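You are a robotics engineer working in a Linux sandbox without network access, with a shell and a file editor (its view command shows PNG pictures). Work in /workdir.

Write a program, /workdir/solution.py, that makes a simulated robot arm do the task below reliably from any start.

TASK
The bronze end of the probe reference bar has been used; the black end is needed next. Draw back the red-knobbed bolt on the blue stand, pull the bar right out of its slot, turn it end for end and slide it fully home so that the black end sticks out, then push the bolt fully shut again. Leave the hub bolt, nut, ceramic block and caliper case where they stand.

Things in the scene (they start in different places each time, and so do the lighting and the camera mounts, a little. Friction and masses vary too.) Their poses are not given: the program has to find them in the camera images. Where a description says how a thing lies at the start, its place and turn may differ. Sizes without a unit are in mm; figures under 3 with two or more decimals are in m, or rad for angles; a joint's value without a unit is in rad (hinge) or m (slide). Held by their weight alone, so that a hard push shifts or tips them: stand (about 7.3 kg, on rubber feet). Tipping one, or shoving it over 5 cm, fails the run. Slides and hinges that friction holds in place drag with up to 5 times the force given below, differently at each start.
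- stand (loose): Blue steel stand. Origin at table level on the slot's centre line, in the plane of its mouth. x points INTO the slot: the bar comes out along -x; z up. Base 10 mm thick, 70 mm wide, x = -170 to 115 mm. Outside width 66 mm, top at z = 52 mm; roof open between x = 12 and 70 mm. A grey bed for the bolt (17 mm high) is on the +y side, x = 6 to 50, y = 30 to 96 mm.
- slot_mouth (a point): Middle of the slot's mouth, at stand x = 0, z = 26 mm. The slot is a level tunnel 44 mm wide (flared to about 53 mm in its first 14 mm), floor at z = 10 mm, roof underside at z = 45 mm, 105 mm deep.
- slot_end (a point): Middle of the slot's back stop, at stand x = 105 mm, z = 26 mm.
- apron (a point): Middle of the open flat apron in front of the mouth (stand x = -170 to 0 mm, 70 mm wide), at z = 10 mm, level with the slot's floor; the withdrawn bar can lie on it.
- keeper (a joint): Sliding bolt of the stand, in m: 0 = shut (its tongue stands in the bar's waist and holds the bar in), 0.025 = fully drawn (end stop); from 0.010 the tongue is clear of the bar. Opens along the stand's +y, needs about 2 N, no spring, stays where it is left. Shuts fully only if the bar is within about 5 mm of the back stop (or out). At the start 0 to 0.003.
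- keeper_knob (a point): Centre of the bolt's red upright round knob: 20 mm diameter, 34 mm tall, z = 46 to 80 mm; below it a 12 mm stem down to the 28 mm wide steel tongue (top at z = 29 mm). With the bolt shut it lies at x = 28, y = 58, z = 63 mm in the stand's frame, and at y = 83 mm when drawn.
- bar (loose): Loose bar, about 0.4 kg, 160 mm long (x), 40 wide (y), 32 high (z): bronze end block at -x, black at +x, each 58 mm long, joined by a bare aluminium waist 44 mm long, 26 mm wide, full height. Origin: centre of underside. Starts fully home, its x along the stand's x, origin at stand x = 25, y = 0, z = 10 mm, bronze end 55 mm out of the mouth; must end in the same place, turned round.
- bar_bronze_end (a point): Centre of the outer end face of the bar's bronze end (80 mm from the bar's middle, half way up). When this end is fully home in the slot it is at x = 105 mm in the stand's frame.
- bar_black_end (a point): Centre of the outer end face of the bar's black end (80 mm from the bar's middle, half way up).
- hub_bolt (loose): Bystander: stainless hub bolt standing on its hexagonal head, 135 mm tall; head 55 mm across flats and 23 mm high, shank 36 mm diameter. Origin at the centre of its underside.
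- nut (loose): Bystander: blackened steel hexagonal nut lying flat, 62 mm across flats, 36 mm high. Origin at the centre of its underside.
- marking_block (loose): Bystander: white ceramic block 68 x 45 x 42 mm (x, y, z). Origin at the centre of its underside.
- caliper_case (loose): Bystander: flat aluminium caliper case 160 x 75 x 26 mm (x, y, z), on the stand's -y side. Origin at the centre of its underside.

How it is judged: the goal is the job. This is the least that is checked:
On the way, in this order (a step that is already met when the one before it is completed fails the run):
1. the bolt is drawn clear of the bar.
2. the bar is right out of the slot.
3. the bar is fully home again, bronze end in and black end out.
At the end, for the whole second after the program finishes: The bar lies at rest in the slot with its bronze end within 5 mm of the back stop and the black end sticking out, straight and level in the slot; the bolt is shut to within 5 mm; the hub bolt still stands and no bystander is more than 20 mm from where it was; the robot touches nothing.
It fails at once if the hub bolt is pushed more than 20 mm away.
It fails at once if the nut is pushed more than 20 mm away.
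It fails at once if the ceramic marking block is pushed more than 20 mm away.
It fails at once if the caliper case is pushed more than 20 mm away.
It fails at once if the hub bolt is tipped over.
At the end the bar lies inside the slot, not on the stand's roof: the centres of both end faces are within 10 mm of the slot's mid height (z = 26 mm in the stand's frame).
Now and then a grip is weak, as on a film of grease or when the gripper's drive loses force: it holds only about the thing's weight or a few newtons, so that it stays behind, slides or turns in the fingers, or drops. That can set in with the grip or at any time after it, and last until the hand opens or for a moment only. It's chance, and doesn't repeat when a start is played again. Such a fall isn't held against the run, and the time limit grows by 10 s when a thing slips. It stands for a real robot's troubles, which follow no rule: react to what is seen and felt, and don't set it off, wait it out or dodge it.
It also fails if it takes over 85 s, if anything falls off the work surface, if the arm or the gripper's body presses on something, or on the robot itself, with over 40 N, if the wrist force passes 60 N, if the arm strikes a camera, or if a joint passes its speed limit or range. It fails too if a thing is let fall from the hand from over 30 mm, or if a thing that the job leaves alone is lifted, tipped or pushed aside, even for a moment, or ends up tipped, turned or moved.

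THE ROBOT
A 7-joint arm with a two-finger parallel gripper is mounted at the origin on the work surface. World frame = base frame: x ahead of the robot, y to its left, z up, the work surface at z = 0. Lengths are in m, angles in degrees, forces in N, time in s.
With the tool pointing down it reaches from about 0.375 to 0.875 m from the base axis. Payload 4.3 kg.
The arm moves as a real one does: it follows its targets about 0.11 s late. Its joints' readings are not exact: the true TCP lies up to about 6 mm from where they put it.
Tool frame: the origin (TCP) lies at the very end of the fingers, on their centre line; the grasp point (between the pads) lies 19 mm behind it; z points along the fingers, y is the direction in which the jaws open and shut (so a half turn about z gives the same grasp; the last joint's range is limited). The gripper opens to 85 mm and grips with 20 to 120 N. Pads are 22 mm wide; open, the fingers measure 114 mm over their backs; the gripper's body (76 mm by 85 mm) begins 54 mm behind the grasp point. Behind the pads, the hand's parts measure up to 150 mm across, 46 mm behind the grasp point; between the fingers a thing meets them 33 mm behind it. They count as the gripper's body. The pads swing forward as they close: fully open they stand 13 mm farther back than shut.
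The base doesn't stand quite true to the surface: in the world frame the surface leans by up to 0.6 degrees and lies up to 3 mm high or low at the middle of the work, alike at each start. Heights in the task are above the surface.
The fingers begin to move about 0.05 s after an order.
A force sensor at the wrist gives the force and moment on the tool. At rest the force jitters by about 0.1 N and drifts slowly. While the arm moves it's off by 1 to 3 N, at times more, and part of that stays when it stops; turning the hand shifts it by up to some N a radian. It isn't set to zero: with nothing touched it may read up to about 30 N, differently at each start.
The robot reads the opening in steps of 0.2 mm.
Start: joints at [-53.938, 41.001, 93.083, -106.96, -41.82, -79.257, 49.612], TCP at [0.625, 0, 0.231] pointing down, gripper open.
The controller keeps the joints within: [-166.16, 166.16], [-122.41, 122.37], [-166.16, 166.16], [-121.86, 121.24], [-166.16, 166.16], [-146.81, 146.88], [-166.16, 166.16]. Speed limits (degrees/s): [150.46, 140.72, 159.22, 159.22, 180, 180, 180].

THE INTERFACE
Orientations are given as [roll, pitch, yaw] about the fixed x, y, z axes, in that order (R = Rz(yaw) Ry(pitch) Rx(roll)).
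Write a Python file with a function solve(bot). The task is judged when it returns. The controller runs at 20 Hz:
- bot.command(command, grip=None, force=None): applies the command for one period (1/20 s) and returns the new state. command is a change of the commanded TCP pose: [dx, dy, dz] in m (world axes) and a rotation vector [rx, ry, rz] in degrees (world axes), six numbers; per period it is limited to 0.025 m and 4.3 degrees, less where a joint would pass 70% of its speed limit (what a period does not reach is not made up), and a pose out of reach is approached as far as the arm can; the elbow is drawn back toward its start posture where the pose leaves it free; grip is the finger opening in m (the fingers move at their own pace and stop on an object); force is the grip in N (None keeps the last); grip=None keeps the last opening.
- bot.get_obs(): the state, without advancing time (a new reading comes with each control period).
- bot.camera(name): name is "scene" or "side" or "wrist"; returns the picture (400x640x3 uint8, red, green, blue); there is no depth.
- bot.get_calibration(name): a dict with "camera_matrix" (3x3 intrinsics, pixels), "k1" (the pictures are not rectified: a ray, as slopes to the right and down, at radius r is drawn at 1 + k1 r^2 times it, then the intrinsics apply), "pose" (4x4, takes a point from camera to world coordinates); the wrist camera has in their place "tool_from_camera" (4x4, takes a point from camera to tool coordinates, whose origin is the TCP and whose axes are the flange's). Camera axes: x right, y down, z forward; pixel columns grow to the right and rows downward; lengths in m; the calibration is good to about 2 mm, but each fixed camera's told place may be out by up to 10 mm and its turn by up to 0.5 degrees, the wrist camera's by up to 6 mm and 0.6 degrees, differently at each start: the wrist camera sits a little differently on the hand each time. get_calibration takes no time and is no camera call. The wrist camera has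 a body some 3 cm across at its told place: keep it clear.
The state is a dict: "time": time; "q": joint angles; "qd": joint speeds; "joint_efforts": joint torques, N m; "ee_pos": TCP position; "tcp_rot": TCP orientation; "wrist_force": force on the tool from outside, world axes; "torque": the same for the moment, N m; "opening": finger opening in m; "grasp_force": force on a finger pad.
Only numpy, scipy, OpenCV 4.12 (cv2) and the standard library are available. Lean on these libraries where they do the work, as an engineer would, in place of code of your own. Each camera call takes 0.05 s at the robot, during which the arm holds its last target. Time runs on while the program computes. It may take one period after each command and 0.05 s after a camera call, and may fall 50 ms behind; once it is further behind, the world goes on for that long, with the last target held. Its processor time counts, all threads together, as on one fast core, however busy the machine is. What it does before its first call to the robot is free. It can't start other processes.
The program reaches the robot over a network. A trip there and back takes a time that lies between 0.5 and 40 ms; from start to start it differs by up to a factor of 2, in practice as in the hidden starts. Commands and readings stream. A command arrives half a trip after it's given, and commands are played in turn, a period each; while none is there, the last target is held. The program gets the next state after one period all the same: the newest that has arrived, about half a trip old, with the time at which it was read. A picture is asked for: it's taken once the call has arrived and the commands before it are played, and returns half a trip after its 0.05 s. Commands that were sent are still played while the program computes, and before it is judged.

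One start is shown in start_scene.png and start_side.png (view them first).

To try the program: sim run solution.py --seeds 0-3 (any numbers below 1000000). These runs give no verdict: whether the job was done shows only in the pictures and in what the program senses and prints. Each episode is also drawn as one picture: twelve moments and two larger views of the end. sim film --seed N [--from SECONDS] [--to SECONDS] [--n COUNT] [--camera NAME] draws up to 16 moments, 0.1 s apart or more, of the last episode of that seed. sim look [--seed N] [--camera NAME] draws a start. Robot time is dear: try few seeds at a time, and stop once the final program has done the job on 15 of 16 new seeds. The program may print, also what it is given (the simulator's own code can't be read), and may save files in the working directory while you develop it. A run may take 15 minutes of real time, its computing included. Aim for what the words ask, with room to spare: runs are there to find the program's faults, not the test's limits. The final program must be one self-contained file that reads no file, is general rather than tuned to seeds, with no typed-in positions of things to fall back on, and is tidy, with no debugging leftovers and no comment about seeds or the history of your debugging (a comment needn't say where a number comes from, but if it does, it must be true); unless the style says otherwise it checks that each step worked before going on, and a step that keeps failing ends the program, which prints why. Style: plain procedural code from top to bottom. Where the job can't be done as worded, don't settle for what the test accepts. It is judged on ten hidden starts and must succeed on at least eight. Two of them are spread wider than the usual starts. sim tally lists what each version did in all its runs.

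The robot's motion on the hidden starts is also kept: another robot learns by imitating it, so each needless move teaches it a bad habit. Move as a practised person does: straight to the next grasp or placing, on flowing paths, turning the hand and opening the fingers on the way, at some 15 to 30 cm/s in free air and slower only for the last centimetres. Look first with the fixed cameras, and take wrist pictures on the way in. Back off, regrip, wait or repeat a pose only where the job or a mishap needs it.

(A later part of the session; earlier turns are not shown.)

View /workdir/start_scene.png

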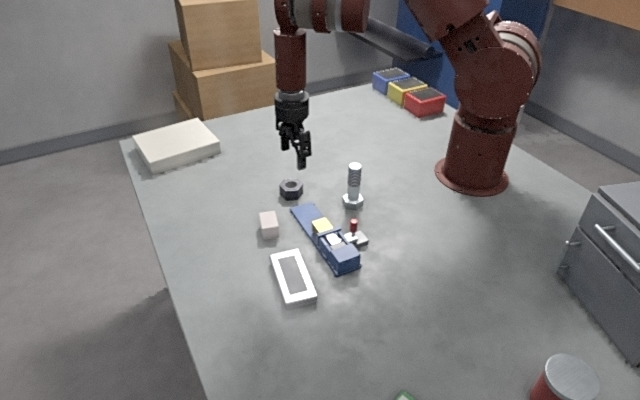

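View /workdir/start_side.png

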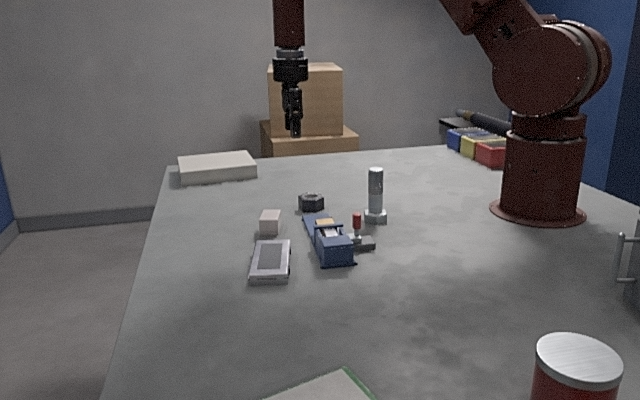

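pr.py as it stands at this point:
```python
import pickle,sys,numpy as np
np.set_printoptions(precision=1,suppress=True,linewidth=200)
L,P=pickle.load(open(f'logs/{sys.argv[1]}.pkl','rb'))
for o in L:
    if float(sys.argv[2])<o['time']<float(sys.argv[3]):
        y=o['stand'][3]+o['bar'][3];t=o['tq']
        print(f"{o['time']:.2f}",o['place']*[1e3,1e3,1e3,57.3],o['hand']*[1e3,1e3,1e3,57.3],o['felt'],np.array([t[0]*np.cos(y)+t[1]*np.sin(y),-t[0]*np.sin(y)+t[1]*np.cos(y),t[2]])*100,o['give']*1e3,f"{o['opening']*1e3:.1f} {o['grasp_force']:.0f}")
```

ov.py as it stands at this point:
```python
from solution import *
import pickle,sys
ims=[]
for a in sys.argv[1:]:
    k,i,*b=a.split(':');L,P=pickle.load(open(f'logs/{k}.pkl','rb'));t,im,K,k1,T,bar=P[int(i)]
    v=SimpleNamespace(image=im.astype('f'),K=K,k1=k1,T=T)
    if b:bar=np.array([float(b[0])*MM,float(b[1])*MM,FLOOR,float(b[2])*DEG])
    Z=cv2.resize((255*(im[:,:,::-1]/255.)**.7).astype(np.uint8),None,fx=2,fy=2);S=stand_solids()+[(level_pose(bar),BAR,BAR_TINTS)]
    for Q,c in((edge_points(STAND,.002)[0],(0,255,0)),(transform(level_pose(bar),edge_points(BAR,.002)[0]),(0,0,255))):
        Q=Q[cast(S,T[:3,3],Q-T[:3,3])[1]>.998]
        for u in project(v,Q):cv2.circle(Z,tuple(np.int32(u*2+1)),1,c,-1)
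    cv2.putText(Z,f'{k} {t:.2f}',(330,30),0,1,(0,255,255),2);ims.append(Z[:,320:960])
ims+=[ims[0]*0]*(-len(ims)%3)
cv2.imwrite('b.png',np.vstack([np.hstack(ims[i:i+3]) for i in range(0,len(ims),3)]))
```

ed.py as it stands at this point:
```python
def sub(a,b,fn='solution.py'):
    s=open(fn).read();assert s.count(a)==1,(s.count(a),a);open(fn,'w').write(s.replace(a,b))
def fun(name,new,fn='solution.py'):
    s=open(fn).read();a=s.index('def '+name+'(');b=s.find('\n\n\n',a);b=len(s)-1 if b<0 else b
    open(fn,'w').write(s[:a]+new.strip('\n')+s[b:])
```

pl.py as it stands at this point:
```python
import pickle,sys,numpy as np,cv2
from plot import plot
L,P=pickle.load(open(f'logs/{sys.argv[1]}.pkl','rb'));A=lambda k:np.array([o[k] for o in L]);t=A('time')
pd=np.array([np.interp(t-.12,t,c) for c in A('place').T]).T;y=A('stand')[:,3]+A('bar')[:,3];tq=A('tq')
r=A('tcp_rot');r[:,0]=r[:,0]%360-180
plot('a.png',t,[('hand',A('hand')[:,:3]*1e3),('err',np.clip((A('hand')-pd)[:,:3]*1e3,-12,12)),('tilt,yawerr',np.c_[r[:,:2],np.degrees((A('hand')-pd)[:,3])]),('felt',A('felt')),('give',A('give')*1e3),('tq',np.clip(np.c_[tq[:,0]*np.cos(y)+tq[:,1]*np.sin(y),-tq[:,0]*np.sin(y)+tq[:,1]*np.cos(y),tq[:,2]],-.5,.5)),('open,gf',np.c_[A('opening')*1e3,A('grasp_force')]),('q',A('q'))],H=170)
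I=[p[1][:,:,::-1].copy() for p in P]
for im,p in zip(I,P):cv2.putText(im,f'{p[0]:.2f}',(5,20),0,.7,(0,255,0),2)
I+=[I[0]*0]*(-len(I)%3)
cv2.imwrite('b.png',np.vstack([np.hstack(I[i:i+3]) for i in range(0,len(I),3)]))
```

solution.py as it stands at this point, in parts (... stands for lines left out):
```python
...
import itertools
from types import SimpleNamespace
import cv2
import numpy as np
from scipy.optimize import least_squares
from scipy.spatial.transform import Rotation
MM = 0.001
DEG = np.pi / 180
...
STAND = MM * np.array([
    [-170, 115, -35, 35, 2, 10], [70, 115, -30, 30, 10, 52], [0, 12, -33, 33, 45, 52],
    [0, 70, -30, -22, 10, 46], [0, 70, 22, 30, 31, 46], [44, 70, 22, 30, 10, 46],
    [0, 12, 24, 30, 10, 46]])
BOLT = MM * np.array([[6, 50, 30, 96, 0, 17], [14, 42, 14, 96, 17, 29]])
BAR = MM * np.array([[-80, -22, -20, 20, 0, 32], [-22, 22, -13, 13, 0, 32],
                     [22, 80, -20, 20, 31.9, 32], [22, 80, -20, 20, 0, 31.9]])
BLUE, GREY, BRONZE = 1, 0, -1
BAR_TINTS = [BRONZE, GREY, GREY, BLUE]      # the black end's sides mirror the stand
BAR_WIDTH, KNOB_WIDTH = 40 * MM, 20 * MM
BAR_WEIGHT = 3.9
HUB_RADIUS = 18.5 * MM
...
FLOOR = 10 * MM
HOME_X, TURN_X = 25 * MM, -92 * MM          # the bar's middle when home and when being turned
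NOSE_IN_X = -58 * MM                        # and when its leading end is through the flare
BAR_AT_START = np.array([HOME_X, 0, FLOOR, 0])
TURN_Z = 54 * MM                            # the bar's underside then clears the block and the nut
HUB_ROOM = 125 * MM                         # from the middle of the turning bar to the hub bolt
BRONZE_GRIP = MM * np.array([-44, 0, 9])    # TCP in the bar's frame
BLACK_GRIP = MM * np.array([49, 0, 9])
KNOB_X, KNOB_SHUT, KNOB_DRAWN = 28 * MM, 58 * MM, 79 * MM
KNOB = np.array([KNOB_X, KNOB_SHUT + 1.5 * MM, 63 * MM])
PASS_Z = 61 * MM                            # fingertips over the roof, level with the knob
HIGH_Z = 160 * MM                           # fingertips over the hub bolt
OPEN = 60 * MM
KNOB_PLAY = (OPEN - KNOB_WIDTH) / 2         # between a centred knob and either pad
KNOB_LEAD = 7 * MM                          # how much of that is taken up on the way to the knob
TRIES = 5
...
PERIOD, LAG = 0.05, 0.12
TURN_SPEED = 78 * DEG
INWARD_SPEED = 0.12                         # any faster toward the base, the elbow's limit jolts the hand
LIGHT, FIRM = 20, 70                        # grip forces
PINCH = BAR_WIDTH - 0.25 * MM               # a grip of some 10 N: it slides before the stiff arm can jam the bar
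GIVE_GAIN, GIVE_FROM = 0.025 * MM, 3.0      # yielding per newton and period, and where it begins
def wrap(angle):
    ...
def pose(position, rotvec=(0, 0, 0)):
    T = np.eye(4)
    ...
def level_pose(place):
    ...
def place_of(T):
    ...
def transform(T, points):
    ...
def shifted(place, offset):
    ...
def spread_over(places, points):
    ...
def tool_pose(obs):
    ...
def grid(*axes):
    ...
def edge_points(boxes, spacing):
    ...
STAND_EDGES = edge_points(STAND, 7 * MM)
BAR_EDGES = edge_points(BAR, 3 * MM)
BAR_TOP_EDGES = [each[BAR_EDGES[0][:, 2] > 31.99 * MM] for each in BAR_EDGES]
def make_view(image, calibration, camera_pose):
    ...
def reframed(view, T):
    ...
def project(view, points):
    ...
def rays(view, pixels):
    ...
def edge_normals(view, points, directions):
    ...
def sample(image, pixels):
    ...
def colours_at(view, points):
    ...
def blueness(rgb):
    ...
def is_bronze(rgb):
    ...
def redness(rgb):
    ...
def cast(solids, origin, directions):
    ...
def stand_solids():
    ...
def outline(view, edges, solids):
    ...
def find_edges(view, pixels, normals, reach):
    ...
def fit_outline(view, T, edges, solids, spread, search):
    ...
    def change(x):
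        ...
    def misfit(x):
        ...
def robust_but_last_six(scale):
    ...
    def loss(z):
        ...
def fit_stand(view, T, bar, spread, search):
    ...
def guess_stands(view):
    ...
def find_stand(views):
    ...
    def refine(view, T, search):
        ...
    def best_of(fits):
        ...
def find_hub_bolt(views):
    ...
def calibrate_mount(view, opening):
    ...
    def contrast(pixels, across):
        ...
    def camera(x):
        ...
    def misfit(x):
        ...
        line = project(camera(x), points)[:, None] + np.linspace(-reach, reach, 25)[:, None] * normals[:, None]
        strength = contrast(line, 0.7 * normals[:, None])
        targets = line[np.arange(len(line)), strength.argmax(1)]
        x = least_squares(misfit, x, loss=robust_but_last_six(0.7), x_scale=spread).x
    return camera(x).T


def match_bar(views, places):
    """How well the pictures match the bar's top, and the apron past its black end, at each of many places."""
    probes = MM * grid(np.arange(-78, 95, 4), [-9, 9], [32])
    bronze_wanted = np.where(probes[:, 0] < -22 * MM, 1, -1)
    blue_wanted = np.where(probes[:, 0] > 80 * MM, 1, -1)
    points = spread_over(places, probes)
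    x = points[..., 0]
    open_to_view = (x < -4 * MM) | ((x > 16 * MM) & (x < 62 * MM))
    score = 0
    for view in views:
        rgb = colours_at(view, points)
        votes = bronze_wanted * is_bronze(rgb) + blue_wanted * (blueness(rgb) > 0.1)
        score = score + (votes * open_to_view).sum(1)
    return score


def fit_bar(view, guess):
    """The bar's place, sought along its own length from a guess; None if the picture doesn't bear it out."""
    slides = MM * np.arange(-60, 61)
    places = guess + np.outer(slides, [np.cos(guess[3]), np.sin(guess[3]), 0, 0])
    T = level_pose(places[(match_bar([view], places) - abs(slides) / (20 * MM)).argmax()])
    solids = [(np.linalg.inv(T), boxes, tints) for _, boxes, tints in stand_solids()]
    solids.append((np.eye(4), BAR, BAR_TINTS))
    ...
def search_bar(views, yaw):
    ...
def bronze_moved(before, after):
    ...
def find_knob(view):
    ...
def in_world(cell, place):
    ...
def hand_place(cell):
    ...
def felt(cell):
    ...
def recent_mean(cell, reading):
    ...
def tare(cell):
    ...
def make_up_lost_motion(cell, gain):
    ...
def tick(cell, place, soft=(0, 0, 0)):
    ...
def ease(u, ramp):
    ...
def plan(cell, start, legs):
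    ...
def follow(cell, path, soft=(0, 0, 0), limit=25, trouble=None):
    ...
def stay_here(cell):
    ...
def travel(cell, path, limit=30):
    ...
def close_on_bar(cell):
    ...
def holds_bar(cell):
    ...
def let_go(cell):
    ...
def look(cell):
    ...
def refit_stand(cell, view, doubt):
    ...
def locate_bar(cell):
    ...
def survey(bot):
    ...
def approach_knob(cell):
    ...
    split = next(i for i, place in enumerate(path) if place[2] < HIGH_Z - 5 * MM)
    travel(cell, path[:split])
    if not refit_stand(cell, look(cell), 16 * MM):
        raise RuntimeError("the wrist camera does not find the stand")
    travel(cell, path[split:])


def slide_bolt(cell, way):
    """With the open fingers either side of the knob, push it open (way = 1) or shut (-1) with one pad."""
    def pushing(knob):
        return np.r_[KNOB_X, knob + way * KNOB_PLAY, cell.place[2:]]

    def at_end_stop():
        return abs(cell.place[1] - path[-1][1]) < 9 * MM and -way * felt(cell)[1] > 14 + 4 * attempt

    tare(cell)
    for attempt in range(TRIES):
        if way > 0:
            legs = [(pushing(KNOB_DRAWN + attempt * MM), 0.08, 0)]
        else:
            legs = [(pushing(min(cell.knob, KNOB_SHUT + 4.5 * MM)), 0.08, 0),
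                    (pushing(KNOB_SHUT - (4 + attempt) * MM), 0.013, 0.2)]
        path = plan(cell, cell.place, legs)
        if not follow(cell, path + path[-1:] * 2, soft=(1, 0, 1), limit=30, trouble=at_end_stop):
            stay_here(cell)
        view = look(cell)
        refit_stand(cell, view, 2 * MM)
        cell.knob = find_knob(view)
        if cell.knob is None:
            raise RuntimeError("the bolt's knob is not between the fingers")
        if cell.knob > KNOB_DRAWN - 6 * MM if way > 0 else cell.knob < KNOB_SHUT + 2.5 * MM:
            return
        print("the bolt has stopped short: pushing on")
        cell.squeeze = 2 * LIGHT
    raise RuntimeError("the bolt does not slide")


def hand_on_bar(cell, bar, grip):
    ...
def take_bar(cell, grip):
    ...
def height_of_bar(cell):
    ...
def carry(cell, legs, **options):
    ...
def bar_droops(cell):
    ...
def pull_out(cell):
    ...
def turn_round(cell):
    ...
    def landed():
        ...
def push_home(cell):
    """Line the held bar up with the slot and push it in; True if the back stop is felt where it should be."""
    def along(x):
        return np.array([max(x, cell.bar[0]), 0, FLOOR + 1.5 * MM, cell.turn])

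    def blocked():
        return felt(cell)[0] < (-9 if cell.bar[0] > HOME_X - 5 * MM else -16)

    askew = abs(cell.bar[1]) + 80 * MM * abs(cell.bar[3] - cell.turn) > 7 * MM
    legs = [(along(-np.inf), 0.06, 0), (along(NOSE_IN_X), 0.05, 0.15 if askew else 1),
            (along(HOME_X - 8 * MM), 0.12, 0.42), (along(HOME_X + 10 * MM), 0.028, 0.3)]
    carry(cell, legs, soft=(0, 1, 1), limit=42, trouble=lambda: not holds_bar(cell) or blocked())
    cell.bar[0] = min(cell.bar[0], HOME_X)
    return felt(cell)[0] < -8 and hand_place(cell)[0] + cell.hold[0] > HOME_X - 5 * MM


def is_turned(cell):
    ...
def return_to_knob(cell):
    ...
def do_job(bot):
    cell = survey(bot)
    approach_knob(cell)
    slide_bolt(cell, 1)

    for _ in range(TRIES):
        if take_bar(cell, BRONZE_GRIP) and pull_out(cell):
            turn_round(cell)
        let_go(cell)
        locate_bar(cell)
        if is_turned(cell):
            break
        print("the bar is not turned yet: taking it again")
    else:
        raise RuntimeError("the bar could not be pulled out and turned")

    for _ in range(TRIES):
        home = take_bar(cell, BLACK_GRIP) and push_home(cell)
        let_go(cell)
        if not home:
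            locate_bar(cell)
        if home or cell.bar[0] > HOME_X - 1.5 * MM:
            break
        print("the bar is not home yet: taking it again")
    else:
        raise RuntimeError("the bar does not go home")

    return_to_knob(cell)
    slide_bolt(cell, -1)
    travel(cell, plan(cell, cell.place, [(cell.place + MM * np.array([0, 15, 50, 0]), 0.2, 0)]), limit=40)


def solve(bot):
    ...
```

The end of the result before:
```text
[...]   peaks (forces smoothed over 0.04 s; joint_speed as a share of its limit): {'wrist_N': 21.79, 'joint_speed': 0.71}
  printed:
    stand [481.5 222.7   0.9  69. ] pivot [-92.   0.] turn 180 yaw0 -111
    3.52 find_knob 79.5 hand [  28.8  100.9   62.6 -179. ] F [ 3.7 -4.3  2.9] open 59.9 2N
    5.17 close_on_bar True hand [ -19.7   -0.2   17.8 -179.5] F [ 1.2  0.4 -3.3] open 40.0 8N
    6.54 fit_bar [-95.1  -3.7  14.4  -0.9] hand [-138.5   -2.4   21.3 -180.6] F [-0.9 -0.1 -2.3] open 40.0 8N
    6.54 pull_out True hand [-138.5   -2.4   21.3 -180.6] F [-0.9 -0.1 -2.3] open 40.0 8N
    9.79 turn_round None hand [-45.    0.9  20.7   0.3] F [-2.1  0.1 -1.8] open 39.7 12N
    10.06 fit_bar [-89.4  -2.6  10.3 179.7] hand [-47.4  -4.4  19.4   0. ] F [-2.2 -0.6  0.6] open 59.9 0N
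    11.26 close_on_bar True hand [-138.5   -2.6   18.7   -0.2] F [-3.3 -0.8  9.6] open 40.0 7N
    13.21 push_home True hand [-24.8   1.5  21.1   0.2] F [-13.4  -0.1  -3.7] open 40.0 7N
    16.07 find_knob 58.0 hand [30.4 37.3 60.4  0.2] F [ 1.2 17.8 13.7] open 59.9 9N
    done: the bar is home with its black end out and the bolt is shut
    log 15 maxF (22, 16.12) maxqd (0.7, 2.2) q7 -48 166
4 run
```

```bash
cd /workdir; python3 pr.py 13 14.2 16.0; echo;python3 pr.py 16 15.9 16.8; cat > fin.py <<'E'
from solution import *
import pickle,sys
for k in sys.argv[1:]:
    L,P=pickle.load(open(f'logs/{k}.pkl','rb'));t,im,K,k1,T,bar=P[-1];v=SimpleNamespace(image=im.astype('f'),K=K,k1=k1,T=T)
    b=fit_bar(v,np.array([.025,0,.01,np.pi]));print(k,None if b is None else (b*[1e3,1e3,1e3,57.3]).round(1),find_knob(v))
E
python3 fin.py 6 7 8 9 10 11 12 13 14 15 16; python3 ov.py 13:-1 16:-1 15:-1
```

View /workdir/b.png

```text
14.23 [  27.7   68.5   61.  -180. ] [  24.9   68.    61.  -180.1] [ 1.3 -0.7 -0.6] [1.3 9.2 0.2] [-0.  0.  0.] 59.9 0
14.28 [  28.    68.5   61.  -180. ] [  29.4   67.6   60.5 -180. ] [2.1 0.  0.9] [ 1.5 11.6  0.3] [-0.  0.  0.] 59.9 0
14.33 [  28.    68.4   61.  -180. ] [  31.2   67.7   60.  -180. ] [0.5 0.6 0.5] [ 1.1 -0.3 -0. ] [-0.  0.  0.] 59.9 0
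14.38 [  28.    67.9   61.  -180. ] [  30.9   67.8   59.8 -180. ] [-0.8  1.   0.3] [  0.7 -11.2   0.1] [-0.  0.  0.] 59.9 0
14.43 [  28.    66.6   61.  -180. ] [  30.6   67.8   59.8 -180. ] [-0.7  0.6  0.2] [ 0.2 -6.   0.3] [-0.  0.  0.] 59.9 0
14.48 [  28.    64.4   61.  -180. ] [  30.4   67.9   59.8 -179.9] [-0.5  0.6  0.1] [ 0.2 -4.6 -0. ] [-0.  0.  0.] 59.9 0
14.53 [  28.    61.2   61.  -180. ] [  29.6   68.    59.8 -180. ] [-0.3  1.1  0.4] [-1.9 -2.7  1. ] [-0.  0.  0.] 59.9 0
14.58 [  28.    57.5   61.  -180. ] [  28.    67.5   60.  -180. ] [-0.7  0.9 -0.1] [-5.1 -3.9 -0.2] [-0.  0.  0.] 59.9 0
14.63 [  28.    53.5   61.  -180. ] [  26.6   65.5   60.5 -179.9] [-0.2  1.  -0.4] [-5.4 -7.2  0.1] [-0.  0.  0.] 59.9 0
14.68 [  28.    49.8   61.  -180. ] [  26.1   61.6   61.3 -179.9] [-0.3  1.2 -0.1] [-5.1 -7.  -0.9] [-0.  0.  0.] 59.9 0
14.73 [  28.    46.6   61.  -180. ] [  26.5   56.5   61.9 -180. ] [-1.   0.7  0.2] [-1.1 -6.1  0.9] [-0.  0.  0.] 59.9 0
14.78 [  28.    44.4   61.  -180. ] [  27.    51.3   62.2 -180. ] [-8.  10.4 -1.2] [-166.1 -147.9   22.1] [-0.  0.  0.] 59.9 5
14.83 [  28.   43.   61. -180.] [  27.    47.2   62.  -180.1] [-7.7  9.6  5.9] [-183.3 -138.    22.3] [-0.1  0.   0. ] 59.9 4
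14.88 [  28.    42.4   61.  -180. ] [  27.    43.9   61.5 -180.2] [-3.1  8.8  8.8] [-185.9  -54.3    7.5] [-0.2  0.   0.1] 59.9 4
14.93 [  28.   42.   61. -180.] [  27.3   41.5   61.  -180.3] [-3.1  9.4  8. ] [-179.3  -51.9    8.3] [-0.2  0.   0.2] 59.9 4
14.98 [  28.    41.6   61.  -180. ] [  27.4   40.5   60.7 -180.3] [-1.3  8.9  8.6] [-179.3  -19.2    3.4] [-0.3  0.   0.3] 59.9 4
15.03 [  28.    41.1   61.  -180. ] [  27.4   40.3   60.6 -180.3] [0.2 9.1 7.9] [-177.7    7.6   -1.4] [-0.3  0.   0.5] 59.9 4
15.08 [  28.    40.5   61.  -180. ] [  27.4   40.2   60.7 -180.2] [-0.8  9.   6.1] [-168.6   -7.     1.3] [-0.3  0.   0.6] 59.9 4
15.13 [  28.    39.9   61.  -180. ] [  27.4   40.2   60.8 -180.2] [-0.   8.4  3.4] [-155.4    1.9   -0.9] [-0.3  0.   0.7] 59.9 4
15.18 [  28.    39.3   61.  -180. ] [  27.4   40.1   60.9 -180.1] [1.3 9.2 1.4] [-159.4   27.6   -2.8] [-0.3  0.   0.7] 59.9 4
15.23 [  28.    38.6   61.  -180. ] [  27.5   39.9   61.  -180. ] [ 1.5  9.5 -2. ] [-150.6   34.3   -4.2] [-0.3  0.   0.7] 59.9 4
15.28 [  28.   38.   61. -180.] [  27.5   39.4   61.2 -180. ] [ 1.1  9.3 -7.8] [-134.8   20.4   -3. ] [-0.3  0.   0.7] 59.9 4
15.33 [  28.    37.3   61.  -180. ] [  27.4   38.7   61.4 -180. ] [ 0.8  9.3 -9.3] [-130.8   19.5   -3.7] [-0.3  0.   0.6] 59.9 4
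15.38 [  28.    36.7   61.  -180. ] [  27.4   38.    61.5 -180. ] [ 1.   9.4 -9.3] [-131.1   22.7   -3.7] [-0.3  0.   0.4] 59.9 4
15.43 [  28.   36.   61. -180.] [  27.4   37.3   61.4 -180. ] [ 1.2 12.6 -6.6] [-201.1   26.1   -3.8] [-0.3  0.   0.3] 59.9 6
15.48 [  28.    35.4   61.  -180. ] [  27.3   37.    61.2 -180. ] [ 3.3 22.5  2. ] [-407.    64.9  -10.3] [-0.3  0.   0.2] 60.2 11
15.60 [  27.3   37.1   61.4 -180. ] [  28.9   38.    61.2 -179.9] [ 1.1 29.  18.8] [-574.3   27.9   -4.3] [0. 0. 0.] 60.2 14
15.65 [  27.3   37.5   62.9 -180. ] [  29.    38.    61.2 -179.9] [-0.4 30.6 19.6] [-605.6   -4.    -1. ] [0. 0. 0.] 60.2 15
15.70 [  27.3   38.6   66.7 -180. ] [  29.    37.9   61.2 -180. ] [-2.8 34.  20.3] [-667.7  -42.7    7.4] [0. 0. 0.] 60.2 17
15.75 [  27.3   40.5   72.8 -180. ] [  29.    37.8   61.5 -180. ] [-0.9 30.5  4.8] [-560.2   -4.1    1.9] [0. 0. 0.] 60.2 15
15.80 [  27.3   42.9   80.9 -180. ] [  28.8   37.5   63.2 -180. ] [  0.3  15.8 -17. ] [-242.     8.6   -1.6] [0. 0. 0.] 60.2 8
15.85 [  27.3   45.6   89.7 -180. ] [  28.5   37.7   66.9 -180. ] [  0.6  14.9 -17.3] [-240.     6.4   -1.3] [0. 0. 0.] 60.2 8
15.90 [  27.3   48.1   98.1 -180. ] [  28.2   39.    73.  -179.9] [-0.8  0.2 -1.1] [ 2.2 -6.8 -0. ] [0. 0. 0.] 59.9 0
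15.95 [  27.3   50.   104.6 -180. ] [  28.4   40.8   81.4 -179.9] [-0.1  0.5  0. ] [ 0.1 -5.9  0.3] [0. 0. 0.] 59.9 0

15.93 [  28.    39.9   61.  -180. ] [  29.2   41.5   59.3 -180.3] [-1.3  8.2 -1.3] [-125.6  -13.9    1.7] [-0.5  0.   0.2] 59.9 4
15.98 [  28.    39.2   61.  -180. ] [  29.1   41.2   59.5 -180.3] [ 1.4  7.9 -5.3] [-114.6   35.7   -8.4] [-0.5  0.   0.2] 59.9 4
16.03 [  28.    38.6   61.  -180. ] [  29.1   40.7   59.6 -180.3] [ 1.3  8.4 -7.5] [-107.3   38.4   -7.7] [-0.5  0.   0.1] 59.9 4
16.08 [  28.    37.9   61.  -180. ] [  29.1   40.1   59.6 -180.2] [ 0.9  8.3 -7.2] [-108.6   20.6   -4.4] [-0.5  0.  -0. ] 59.9 4
16.13 [  28.    37.3   61.  -180. ] [  29.1   39.4   59.6 -180.3] [ 0.3  8.  -6.6] [-111.7   12.2   -3.2] [-0.5  0.  -0.1] 59.9 4
16.18 [  28.    36.6   61.  -180. ] [  29.2   38.7   59.5 -180.3] [-0.4  8.4 -4.3] [-116.9   -2.4   -0.8] [-0.5  0.  -0.2] 59.9 4
16.23 [  28.   36.   61. -180.] [  29.2   38.    59.4 -180.3] [-1.8  8.1 -1.8] [-126.2  -19.7    1.8] [-0.5  0.  -0.2] 59.9 4
16.28 [  28.    35.4   61.  -180. ] [  29.2   37.5   59.3 -180.3] [-1.5 13.7  2.8] [-237.7  -21.9    0.5] [-0.5  0.  -0.2] 59.9 6
16.33 [  28.    34.9   61.  -180. ] [  29.1   37.4   59.2 -180.3] [ 1.9 18.1  6.9] [-332.3   44.2   -9.5] [-0.5  0.  -0.2] 59.9 9
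16.46 [  29.1   37.5   59.4 -180.3] [  31.4   37.8   59.2 -180.5] [ 5.5 25.3 16.6] [-491.   103.4  -25.6] [0. 0. 0.] 60.2 12
16.51 [  29.1   37.9   60.9 -180.3] [  31.4   37.8   59.2 -180.5] [ 2.5 26.3 17.9] [-509.6   50.7  -15.3] [0. 0. 0.] 60.2 13
16.56 [  29.1   39.    64.7 -180.3] [  31.6   37.8   59.2 -180.5] [-1.3 27.2 18.1] [-531.4  -17.8   -5.1] [0. 0. 0.] 60.2 13
16.61 [  29.1   40.9   70.8 -180.3] [  31.5   37.7   59.4 -180.5] [ 1.3 26.   8.1] [-484.4   31.7  -12.3] [0. 0. 0.] 60.2 13
16.66 [  29.1   43.3   78.9 -180.3] [  31.6   37.7   60.7 -180.5] [ -2.5  14.1 -14.1] [-202.2  -26.7    0.4] [0. 0. 0.] 59.9 7
16.71 [  29.1   46.    87.7 -180.3] [  32.6   38.    64.  -180.3] [-2.3  8.4 -9.8] [-119.5  -28.1    2.7] [0. 0. 0.] 59.9 4
16.76 [  29.1   48.5   96.  -180.3] [  34.1   38.6   70.1 -180.3] [-0.3  1.6 -1.2] [ 2.7 -1.5  0.2] [0. 0. 0.] 59.9 0
6 [ 24.9  -2.1  10.1 179.2] 0.05675000000000001
7 [  24.4   -1.5   10.5 -180. ] 0.0585
8 [-16.    5.8  10.  179.1] 0.05700000000000001
9 [ 23.3  -3.   10.4 179.9] 0.05825
10 [ 24.3  -1.   10.1 179.4] 0.057
11 [ 21.6  -1.1  10.2 179.8] 0.0585
12 [ 22.2  -1.3   9.8 179.5] 0.05725
13 [  22.3   -1.8   10.5 -179.9] 0.05850000000000001
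14 [ 22.4  -0.7   9.9 179.8] 0.05775
15 [ -15.3    4.6   10.  -178.9] 0.05750000000000001
16 [ 21.6  -2.   10.4 179.8] 0.058750000000000004
```

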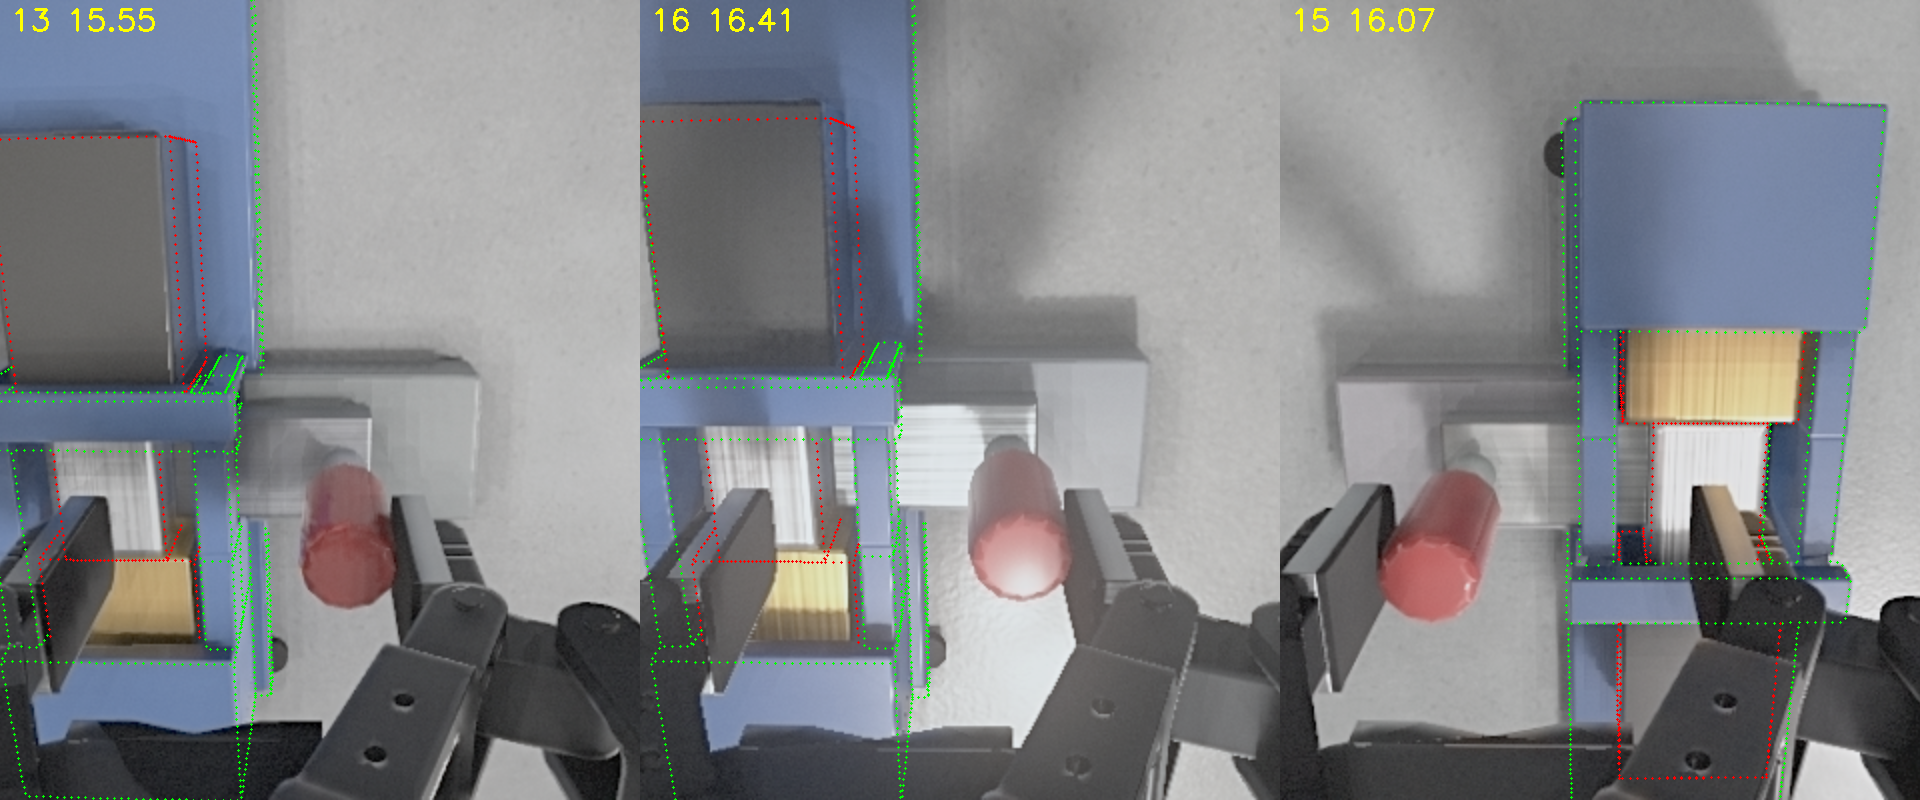

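```bash
cd /workdir; python3 - <<'E'
from ed import *
fun('match_bar','''
def match_bar(views, places):
    """How well the pictures match the bar's top, and the apron past its black end, at each of many places."""
    probes = MM * grid(np.arange(-78, 95, 4), [-9, 9], [32])
    on_bronze, past_end = probes[:, 0] < -22 * MM, probes[:, 0] > 80 * MM
    points = spread_over(places, probes)
    x = points[..., 0]
    open_to_view = (x < -4 * MM) | ((x > 16 * MM) & (x < 62 * MM))
    score = 0
    for view in views:
        pixels = project(view, points)
        rgb = sample(view.image, pixels)
        bronze, blue = is_bronze(rgb), blueness(rgb) > 0.1
        grey = ~bronze & ~blue & (rgb[..., 1] > 70) & (sample(view.raw, pixels)[..., 0] < 250)
        votes = np.where(on_bronze, 1, -1) * bronze + np.where(past_end, 1, -1) * blue - on_bronze * grey
        score = score + (votes * open_to_view).sum(1)
    return score
''')
fun('slide_bolt','''
def pad_on_knob(cell, knob, way):
    """The hand's place when one open pad, moving toward +y (way = 1) or -y (-1), has the knob at that y."""
    return np.array([KNOB_X, knob + way * KNOB_PLAY, PASS_Z, cell.place[3]])


def locate_knob(cell):
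    view = look(cell)
    refit_stand(cell, view, 2 * MM)
    cell.knob = find_knob(view)
    if cell.knob is None:
        raise RuntimeError("the bolt's knob is not to be seen")


def draw_bolt(cell):
    """With the open fingers either side of the knob, push it back with one pad."""
    tare(cell)
    for attempt in range(TRIES):
        path = plan(cell, cell.place, [(pad_on_knob(cell, KNOB_DRAWN + attempt * MM, 1), 0.08, 0)])
        if not follow(cell, path + path[-1:] * 2, soft=(1, 0, 1), trouble=lambda: felt(cell)[1] < -16):
            stay_here(cell)
        locate_knob(cell)
        if cell.knob > KNOB_DRAWN - 7 * MM:
            return
        print("the bolt has stopped short: pushing on")
        cell.squeeze = FIRM
    raise RuntimeError("the bolt does not draw back")


def shut_bolt(cell):
    """Push the knob until its end stop is felt, lift the hand away and check on it."""
    for attempt in range(TRIES):
        tare(cell)
        legs = [(pad_on_knob(cell, min(cell.knob, KNOB_SHUT + 4.5 * MM), -1), 0.08, 0),
                (pad_on_knob(cell, KNOB_SHUT - 5 * MM, -1), 0.013, 0.2)]
        follow(cell, plan(cell, cell.place, legs), soft=(1, 0, 1), limit=30,
               trouble=lambda: cell.place[1] + KNOB_PLAY < KNOB_SHUT + 5 * MM and felt(cell)[1] > 13 + 2 * attempt)
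        stay_here(cell)
        eased = cell.place + [0, 3 * MM, 0, 0]
        away = np.array([KNOB_X, KNOB_SHUT - KNOB_LEAD, PASS_Z + 45 * MM, eased[3]])
        travel(cell, plan(cell, eased, [(away, 0.15, 0)]), limit=50)
        locate_knob(cell)
        if cell.knob < KNOB_SHUT + 3 * MM:
            return
        print("the bolt has stopped short: pushing it again")
        cell.squeeze = FIRM
        travel(cell, plan(cell, cell.place, [(np.r_[KNOB_X, cell.knob - KNOB_LEAD, PASS_Z, away[3]], 0.12, 0)]))
    raise RuntimeError("the bolt does not shut")
''')
sub("slide_bolt(cell, 1)","draw_bolt(cell)")
sub("    slide_bolt(cell, -1)\n    travel(cell, plan(cell, cell.place, [(cell.place + MM * np.array([0, 15, 50, 0]), 0.2, 0)]), limit=40)","    shut_bolt(cell)")
sub("cell.hold[0] > HOME_X - 5 * MM","cell.hold[0] > HOME_X - 6 * MM")
E
cat > fin.py <<'E'
from solution import *
import pickle,sys
for k in sys.argv[1:]:
    L,P=pickle.load(open(f'logs/{k}.pkl','rb'));out=[]
    for t,im,K,k1,T,bar in P[2:]:
        v=SimpleNamespace(image=im.astype('f'),raw=im,K=K,k1=k1,T=T)
        if bar[2]>.02:continue
        R=[fit_bar(v,shifted(bar,[d,.002,0])) for d in(0,-.02,.03)]
        out.append(f'{t:.1f}:{bar[0]*1e3:.0f}>'+'/'.join('-' if b is None else f'{b[0]*1e3:.0f}' for b in R))
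    print(k,*out)
E
python3 fin.py 4 5 6 7 8 9 10 11 12 13 14 15 16
cat > inj.txt <<'E'

_tick2=tick;_S=dict(todo=TODO,on=None)
def tick(cell,place,soft=(0,0,0)):
    if not hasattr(cell.bot,'real'):
        real=cell.bot
        def command(c,grip=None,force=None):
            if grip>.05:_S['on']=None
            elif _S['on'] is None and _S['todo']:
                kind,val,g=_S['todo'][0];b=cell.bar
                if cell.obs['grasp_force']>5 and (kind=='pull' and b[0]<val or kind=='turn' and abs(b[3])>val*DEG and b[2]>.04 or kind=='push' and abs(b[3])>3 and cell.hold[0]>0 and b[0]>val):
                    _S['on']=g;print('INJECT',_S['todo'].pop(0),round(cell.obs['time'],2))
            if _S['on'] is None:return real.command(c,grip=grip,force=force)
            o=real.command(c,grip=_S['on'],force=force)
            return dict(o,grasp_force=12.) if _S['on']<.0404 else o
        cell.bot=SimpleNamespace(real=real,command=command,camera=real.camera,get_obs=real.get_obs)
    _tick2(cell,place,soft)
E
(cat solution.py wrap.txt; echo "TODO=[('pull',-.03,.0403),('turn',50,.0400),('turn',110,.042),('push',-.01,.0403)]"; cat inj.txt) > dev.py; sim run dev.py --seeds 2-3 | grep -v drawn
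```

```text
4 5.9:-92>-94/-96/-94 9.6:-92>-92/-92/-92 12.4:25>23/23/23 15.8:26>24/24/24
5 6.6:-92>-94/-94/-94 10.3:-92>-90/-90/-90 13.0:23>22/22/22 17.5:25>24/24/24
6 6.5:-92>-96/-96/-96 10.0:-92>-89/-89/-89 15.8:25>25/25/25
7 6.1:-92>-95/-95/-95 9.9:-92>-92/-92/-92 10.6:-91>-91/-91/-91 12.5:-92>-92/-92/-92 18.3:25>24/24/24
8 6.3:-92>-86/-86/-86 6.6:-92>-86/-86/-86 7.5:-92>-87/-87/-87 8.4:-92>-90/-90/-90 10.2:-90>-89/-89/-89 13.7:-92>-90/-90/-90 15.2:-85>-86/-86/-86 20.8:25>25/25/25
9 5.3:-3>5/5/5 7.3:-92>-93/-93/-93 10.4:-92>-89/-89/-89 11.3:-92>-92/-92/-92 17.0:25>23/23/23
10 5.6:-24>-22/-22/-22 7.1:-50>-40/-40/-41 8.7:-92>-92/-92/-92 12.3:-92>-92/-92/-93 18.2:25>25/25/25
11 6.5:-92>-96/-96/-96 10.1:-92>-90/-90/-90 12.4:1>-57/-/-69 17.8:25>21/21/21
12 5.3:-10>-4/-4/-4 7.2:-92>-93/-93/-93 10.9:-92>-92/-92/-92 16.7:25>22/22/22
13 6.0:-92>-94/-94/-94 9.7:-92>-89/-89/-89 15.6:23>22/22/22
14 5.8:-92>-95/-95/-95 9.5:-92>-89/-89/-89 15.7:25>23/23/22
15 6.5:-92>-94/-94/-94 10.1:-92>-89/-88/-89 16.1:25>25/25/25
16 6.6:-92>-93/-93/-93 10.2:-92>-91/-91/-91 16.4:25>21/21/21
seed 2: ran (4.53 s, 0.07 s of it while the program computed)
  peaks (forces smoothed over 0.04 s; joint_speed as a share of its limit): {'wrist_N': 53.15, 'joint_speed': 0.31}
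  printed:
    stand [646.1  53.7  -0.1  62.9] pivot [-92.   0.] turn -180 yaw0 63
    2.88 find_knob 79.5 hand [ 26.4 100.6  64.4   0.7] F [-7.4 -8.8  6.7] open 59.9 5N
    stopped: the hand met something on its way
    log 17 maxF (58, 3.12) maxqd (0.3, 2.6) q7 7 50
seed 3: stopped at 14.12 s: the force at the wrist passed 60 N (14.12 s, 0.17 s of it while the program computed)
  peaks (forces smoothed over 0.04 s; joint_speed as a share of its limit): {'wrist_N': 71.36, 'joint_speed': 0.6}
  printed:
    stand [586.2 -33.3  -1.2  96.6] pivot [-92.   -7.4] turn 180 yaw0 -83
    3.12 find_knob 78.5 hand [  26.   100.3   61.1 -179.8] F [-3.8 -4.8  0.9] open 59.9 2N
    4.78 close_on_bar True hand [ -16.7   -0.7   16.4 -179.9] F [-0.3 -0.7 -3.2] open 40.0 12N
    INJECT ('pull', -0.03, 0.0403) 5.38
    6.14 fit_bar None hand [-134.5   -2.6   18.  -180. ] F [-0.9 -0.   0.3] open 40.4 0N
    6.14 pull_out False hand [-134.5   -2.6   18.  -180. ] F [-0.9 -0.   0.3] open 40.4 0N
    6.41 fit_bar None hand [-133.3   -6.4   18.6 -179.7] F [-0.  -0.9  0.2] open 59.9 0N
    6.41 search_bar [-38.   0.  10.   0.] hand [-133.3   -6.4   18.6 -179.7] F [-0.  -0.9  0.2] open 59.9 0N
    6.41 fit_bar None hand [-133.3   -6.4   18.6 -179.7] F [-0.  -0.9  0.2] open 59.9 0N
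    6.41 fit_bar [-34.4  -3.8  10.   -0.2] hand [-133.3   -6.4   18.6 -179.7] F [-0.  -0.9  0.2] open 59.9 0N
    the bar is not turned yet: taking it again
    7.44 close_on_bar True hand [ -75.2   -5.5   18.6 -179.9] F [-0.6  1.6 -3.4] open 40.4 21N
    8.36 fit_bar [-94.9   0.2  12.1   0.7] hand [-134.4   -0.9   20.  -180.2] F [-1.   0.4 -2.6] open 40.0 17N
    8.36 pull_out True hand [-134.4   -0.9   20.  -180.2] F [-1.   0.4 -2.6] open 40.0 17N
    INJECT ('turn', 50, 0.04) 9.46
    9.72 droop picture True 0.128
    the bar has slipped: setting it down
    10.97 turn_round None hand [-108.7  -45.    21.6 -115.1] F [-0.6  0.4  4.2] open 40.0 12N
    11.24 fit_bar [-91.2  -7.7  10.6  64.9] hand [-107.3  -44.6   17.8 -115. ] F [0.5 0.2 0.3] open 59.9 0N
    the bar is not turned yet: taking it again
    11.79 close_on_bar True hand [-109.   -47.4   18.1 -115.1] F [ 0.1  0.  -3. ] open 40.0 9N
    11.85 fit_bar [-91.1  -8.6  10.9  65. ] hand [-109.4  -47.6   18.4 -115.2] F [ 0.1 -0.2 -3.9] open 40.0 9N
    11.85 pull_out True hand [-109.4  -47.6   18.4 -115.2] F [ 0.1 -0.2 -3.9] open 40.0 9N
    INJECT ('turn', 110, 0.042) 13.2
    13.42 droop picture True 0.477
    the bar has slipped: setting it down
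    log 18 maxF (12, 7.59) maxqd (0.51, 1.7) q7 12 119
2 run
```

```bash
cd /workdir; python3 pr.py 17 2.2 3.5; echo; python3 pr.py 18 13.1 14.3; python3 pl.py 18; sim film --seed 3 --from 13.1 --to 14.2 --n 8 --camera side; python3 ov.py 17:0 17:1 18:-1
```

View /workdir/b.png

```text
2.22 [28.  74.9 61.   0. ] [29.7 67.2 62.4 -0.1] [ 0.2 -0.1  0.5] [-0.8 -0.4 -0. ] [0. 0. 0.] 59.9 0
2.27 [28.  78.6 61.   0. ] [29.4 68.8 62.2 -0.1] [ 0.1 -0.9  0.6] [-1.9 -0.9 -1.5] [0. 0. 0.] 59.9 0
2.32 [28.  82.5 61.   0. ] [29.  72.1 61.9 -0.1] [ 0.2 -0.6  0.4] [-1.3  1.5 -1.9] [0. 0. 0.] 59.9 0
2.37 [28.  86.5 61.   0. ] [28.7 76.6 61.4 -0. ] [0.1 0.4 0.8] [-0.8  0.4 -2.1] [0. 0. 0.] 59.9 0
2.42 [28.  90.2 61.   0. ] [28.5 81.6 60.9  0.1] [-0.6 -8.5  4.9] [-185.3   11.9   -0.2] [0. 0. 0.] 59.9 5
2.47 [28.  93.4 61.   0. ] [28.9 86.2 60.6  0.2] [-5.7 -9.1  9.1] [-192.9   95.5  -15. ] [0. 0. 0.] 59.9 5
2.52 [28.  95.8 61.   0. ] [29.8 90.8 60.1  0.2] [-5.6 -9.2  9.5] [-193.8   98.9  -15. ] [-0.1  0.   0.2] 59.9 5
2.57 [28.  97.5 61.   0. ] [30.4 95.1 59.4  0.3] [-1.9 -8.4 10.1] [-188.9   38.2   -6.5] [-0.1  0.   0.4] 59.9 5
2.62 [28.  98.5 61.   0. ] [29.5 97.4 59.6  0.2] [ 9.5 -7.9 -1.3] [-155.  -161.6   26.7] [-0.1  0.   0.5] 59.9 4
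2.67 [28.  98.9 61.   0. ] [26.7 97.4 60.7 -0.2] [ 2.9 -2.4 -2.2] [-54.5 -53.9   8.4] [0.  0.  0.5] 59.9 2
2.72 [28. 99. 61.  0.] [22.9 96.3 62.6 -0.4] [-0.3  0.6 -0.3] [ 1.7  3.  -2.2] [0.  0.  0.5] 59.9 0
2.77 [28. 99. 61.  0.] [21.2 95.5 64.3 -0.3] [-0.4  0.2  0.2] [-0.2  7.2 -2.2] [0.  0.  0.5] 59.9 0
2.82 [28. 99. 61.  0.] [22.6 96.1 65.  -0. ] [-0.9  0.5  0.1] [-0.2  1.4 -1.9] [0.  0.  0.5] 59.9 0
2.92 [27.8 99.  61.   0. ] [ 29.3 103.3  62.9   0.9] [-4.1 -8.   8.3] [-185.3   88.4  -14.1] [0.  0.  0.5] 59.9 4
2.98 [26.8 99.  61.   0. ] [ 30.7 105.1  61.3   1. ] [ -8.4 -25.4  27.2] [-541.8  152.   -15.7] [0.  0.  0.4] 60.2 13
3.02 [ 30.7 105.1  61.3   1. ] [ 30.9 105.7  60.3   1. ] [ -3.1 -37.2  35.6] [-789.6   61.5    5.9] [-0.1 -0.6  0.6] 60.2 19
3.08 [ 30.7 105.1  61.3   1. ] [ 31.6 105.4  60.    1.2] [-10.5 -30.5  24. ] [-624.5  195.3  -21.6] [-0.1 -1.4  1.4] 60.2 15
3.12 [ 30.7 105.1  61.3   1. ] [ 31.7 105.8  59.6   1.4] [-15.9 -40.4  38.6] [-859.7  302.5  -35.1] [-0.3 -2.1  1.9] 60.2 21
3.17 [ 30.7 105.1  61.3   1. ] [ 31.  105.5  59.9   1.5] [  4.4 -33.6  23.6] [-685.1  -82.5   24.9] [-0.6 -3.   2.8] 60.2 17
3.23 [ 30.7 105.1  61.3   1. ] [ 30.9 105.1  60.8   1.4] [  8.7 -25.6 -10.9] [-427.1 -174.    35.2] [-0.6 -3.8  3.3] 60.2 13

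13.15 [-80.8 -49.4  62.1 -75.1] [-88.1 -52.2  61.9 -84.8] [-0.1 -0.9 -5.1] [ 5.7 22.2 -1.8] [0. 0. 0.] 38.8 78
13.20 [-78.  -48.5  62.1 -71.2] [-85.2 -51.7  61.7 -80.9] [ 0.7  0.6 -5.1] [ 5.4 23.1 -2.8] [0. 0. 0.] 38.8 78
13.25 [-75.2 -47.5  62.1 -67.3] [-82.4 -51.   61.7 -77. ] [-0.1  1.1 -5.2] [ 4.8 22.3 -1. ] [0. 0. 0.] 38.8 78
13.30 [-72.5 -46.3  62.1 -63.4] [-79.6 -50.3  61.7 -73.1] [-1.   1.6  0. ] [ 1.1  1.7 -2.6] [0. 0. 0.] 41.5 0
13.35 [-69.9 -44.9  62.1 -59.5] [-76.8 -49.4  61.8 -69.2] [-0.5  0.6  1.9] [1.1 0.6 0.4] [0. 0. 0.] 42.0 0
13.47 [-69.9 -44.9  62.1 -59.5] [-70.7 -46.9  62.  -61.6] [ 0.5 -0.2  0.2] [-2.1 -0.9 -1.7] [0. 0. 0.] 42.0 0
13.52 [-69.9 -44.9  61.8 -59.5] [-69.  -46.2  61.8 -60.5] [ 0.4  0.6 -0.5] [-2.2  2.7 -1. ] [0. 0. 0.] 42.0 0
13.57 [-69.9 -44.9  61.1 -59.5] [-68.6 -45.8  61.6 -60. ] [ 0.5  1.  -0.5] [ 0.3 -0.9 -1.5] [0. 0. 0.] 42.0 0
13.62 [-69.9 -44.9  59.9 -59.5] [-68.7 -45.6  61.5 -59.8] [ 0.2  0.4 -0.2] [-1.6 -0.  -1.4] [0. 0. 0.] 42.0 0
13.67 [-69.9 -44.9  58.1 -59.5] [-69.6 -45.3  61.1 -59.8] [0.4 0.4 0.2] [ 1.5  2.3 -2.4] [0. 0. 0.] 42.0 0
13.72 [-69.9 -44.9  55.8 -59.5] [-71.2 -44.9  60.3 -59.8] [0.2 1.  0.2] [ 0.9 -0.4 -2.1] [0. 0. 0.] 42.0 0
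13.77 [-69.9 -44.9  53.1 -59.5] [-72.7 -44.9  59.1 -59.9] [-0.3  1.1  0.8] [ 2.1 -1.4 -1.8] [0. 0. 0.] 42.0 0
13.82 [-69.9 -44.9  50.1 -59.5] [-73.9 -45.   57.5 -59.9] [-0.4  0.3  0.5] [ 1.3  0.4 -3.3] [0. 0. 0.] 42.0 0
13.87 [-69.9 -44.9  47.1 -59.5] [-74.5 -45.1  55.3 -59.8] [-0.3  0.9  0.5] [ 1.5 -0.2 -3.2] [0. 0. 0.] 42.0 0
13.92 [-69.9 -44.9  44.1 -59.5] [-74.4 -44.9  52.5 -59.7] [0.4 0.3 0.1] [ 1.8  0.4 -2.3] [0. 0. 0.] 42.0 0
13.97 [-69.9 -44.9  41.1 -59.5] [-73.8 -44.7  49.2 -59.7] [ 0.4  0.9 -0.1] [ 1.7  0.2 -2.2] [0. 0. 0.] 42.0 0
14.02 [-69.9 -44.9  38.1 -59.5] [-72.6 -44.5  45.6 -59.6] [0.8 1.2 0.7] [ 2.3 -0.3 -3. ] [0. 0. 0.] 42.0 0
14.07 [-69.9 -44.9  35.1 -59.5] [-71.4 -44.5  42.  -59.6] [0.4 2.2 2.2] [ 13.6 -13.   -4.2] [0. 0. 0.] 42.0 1
picture: /workdir/pics/part_0_3.png
```

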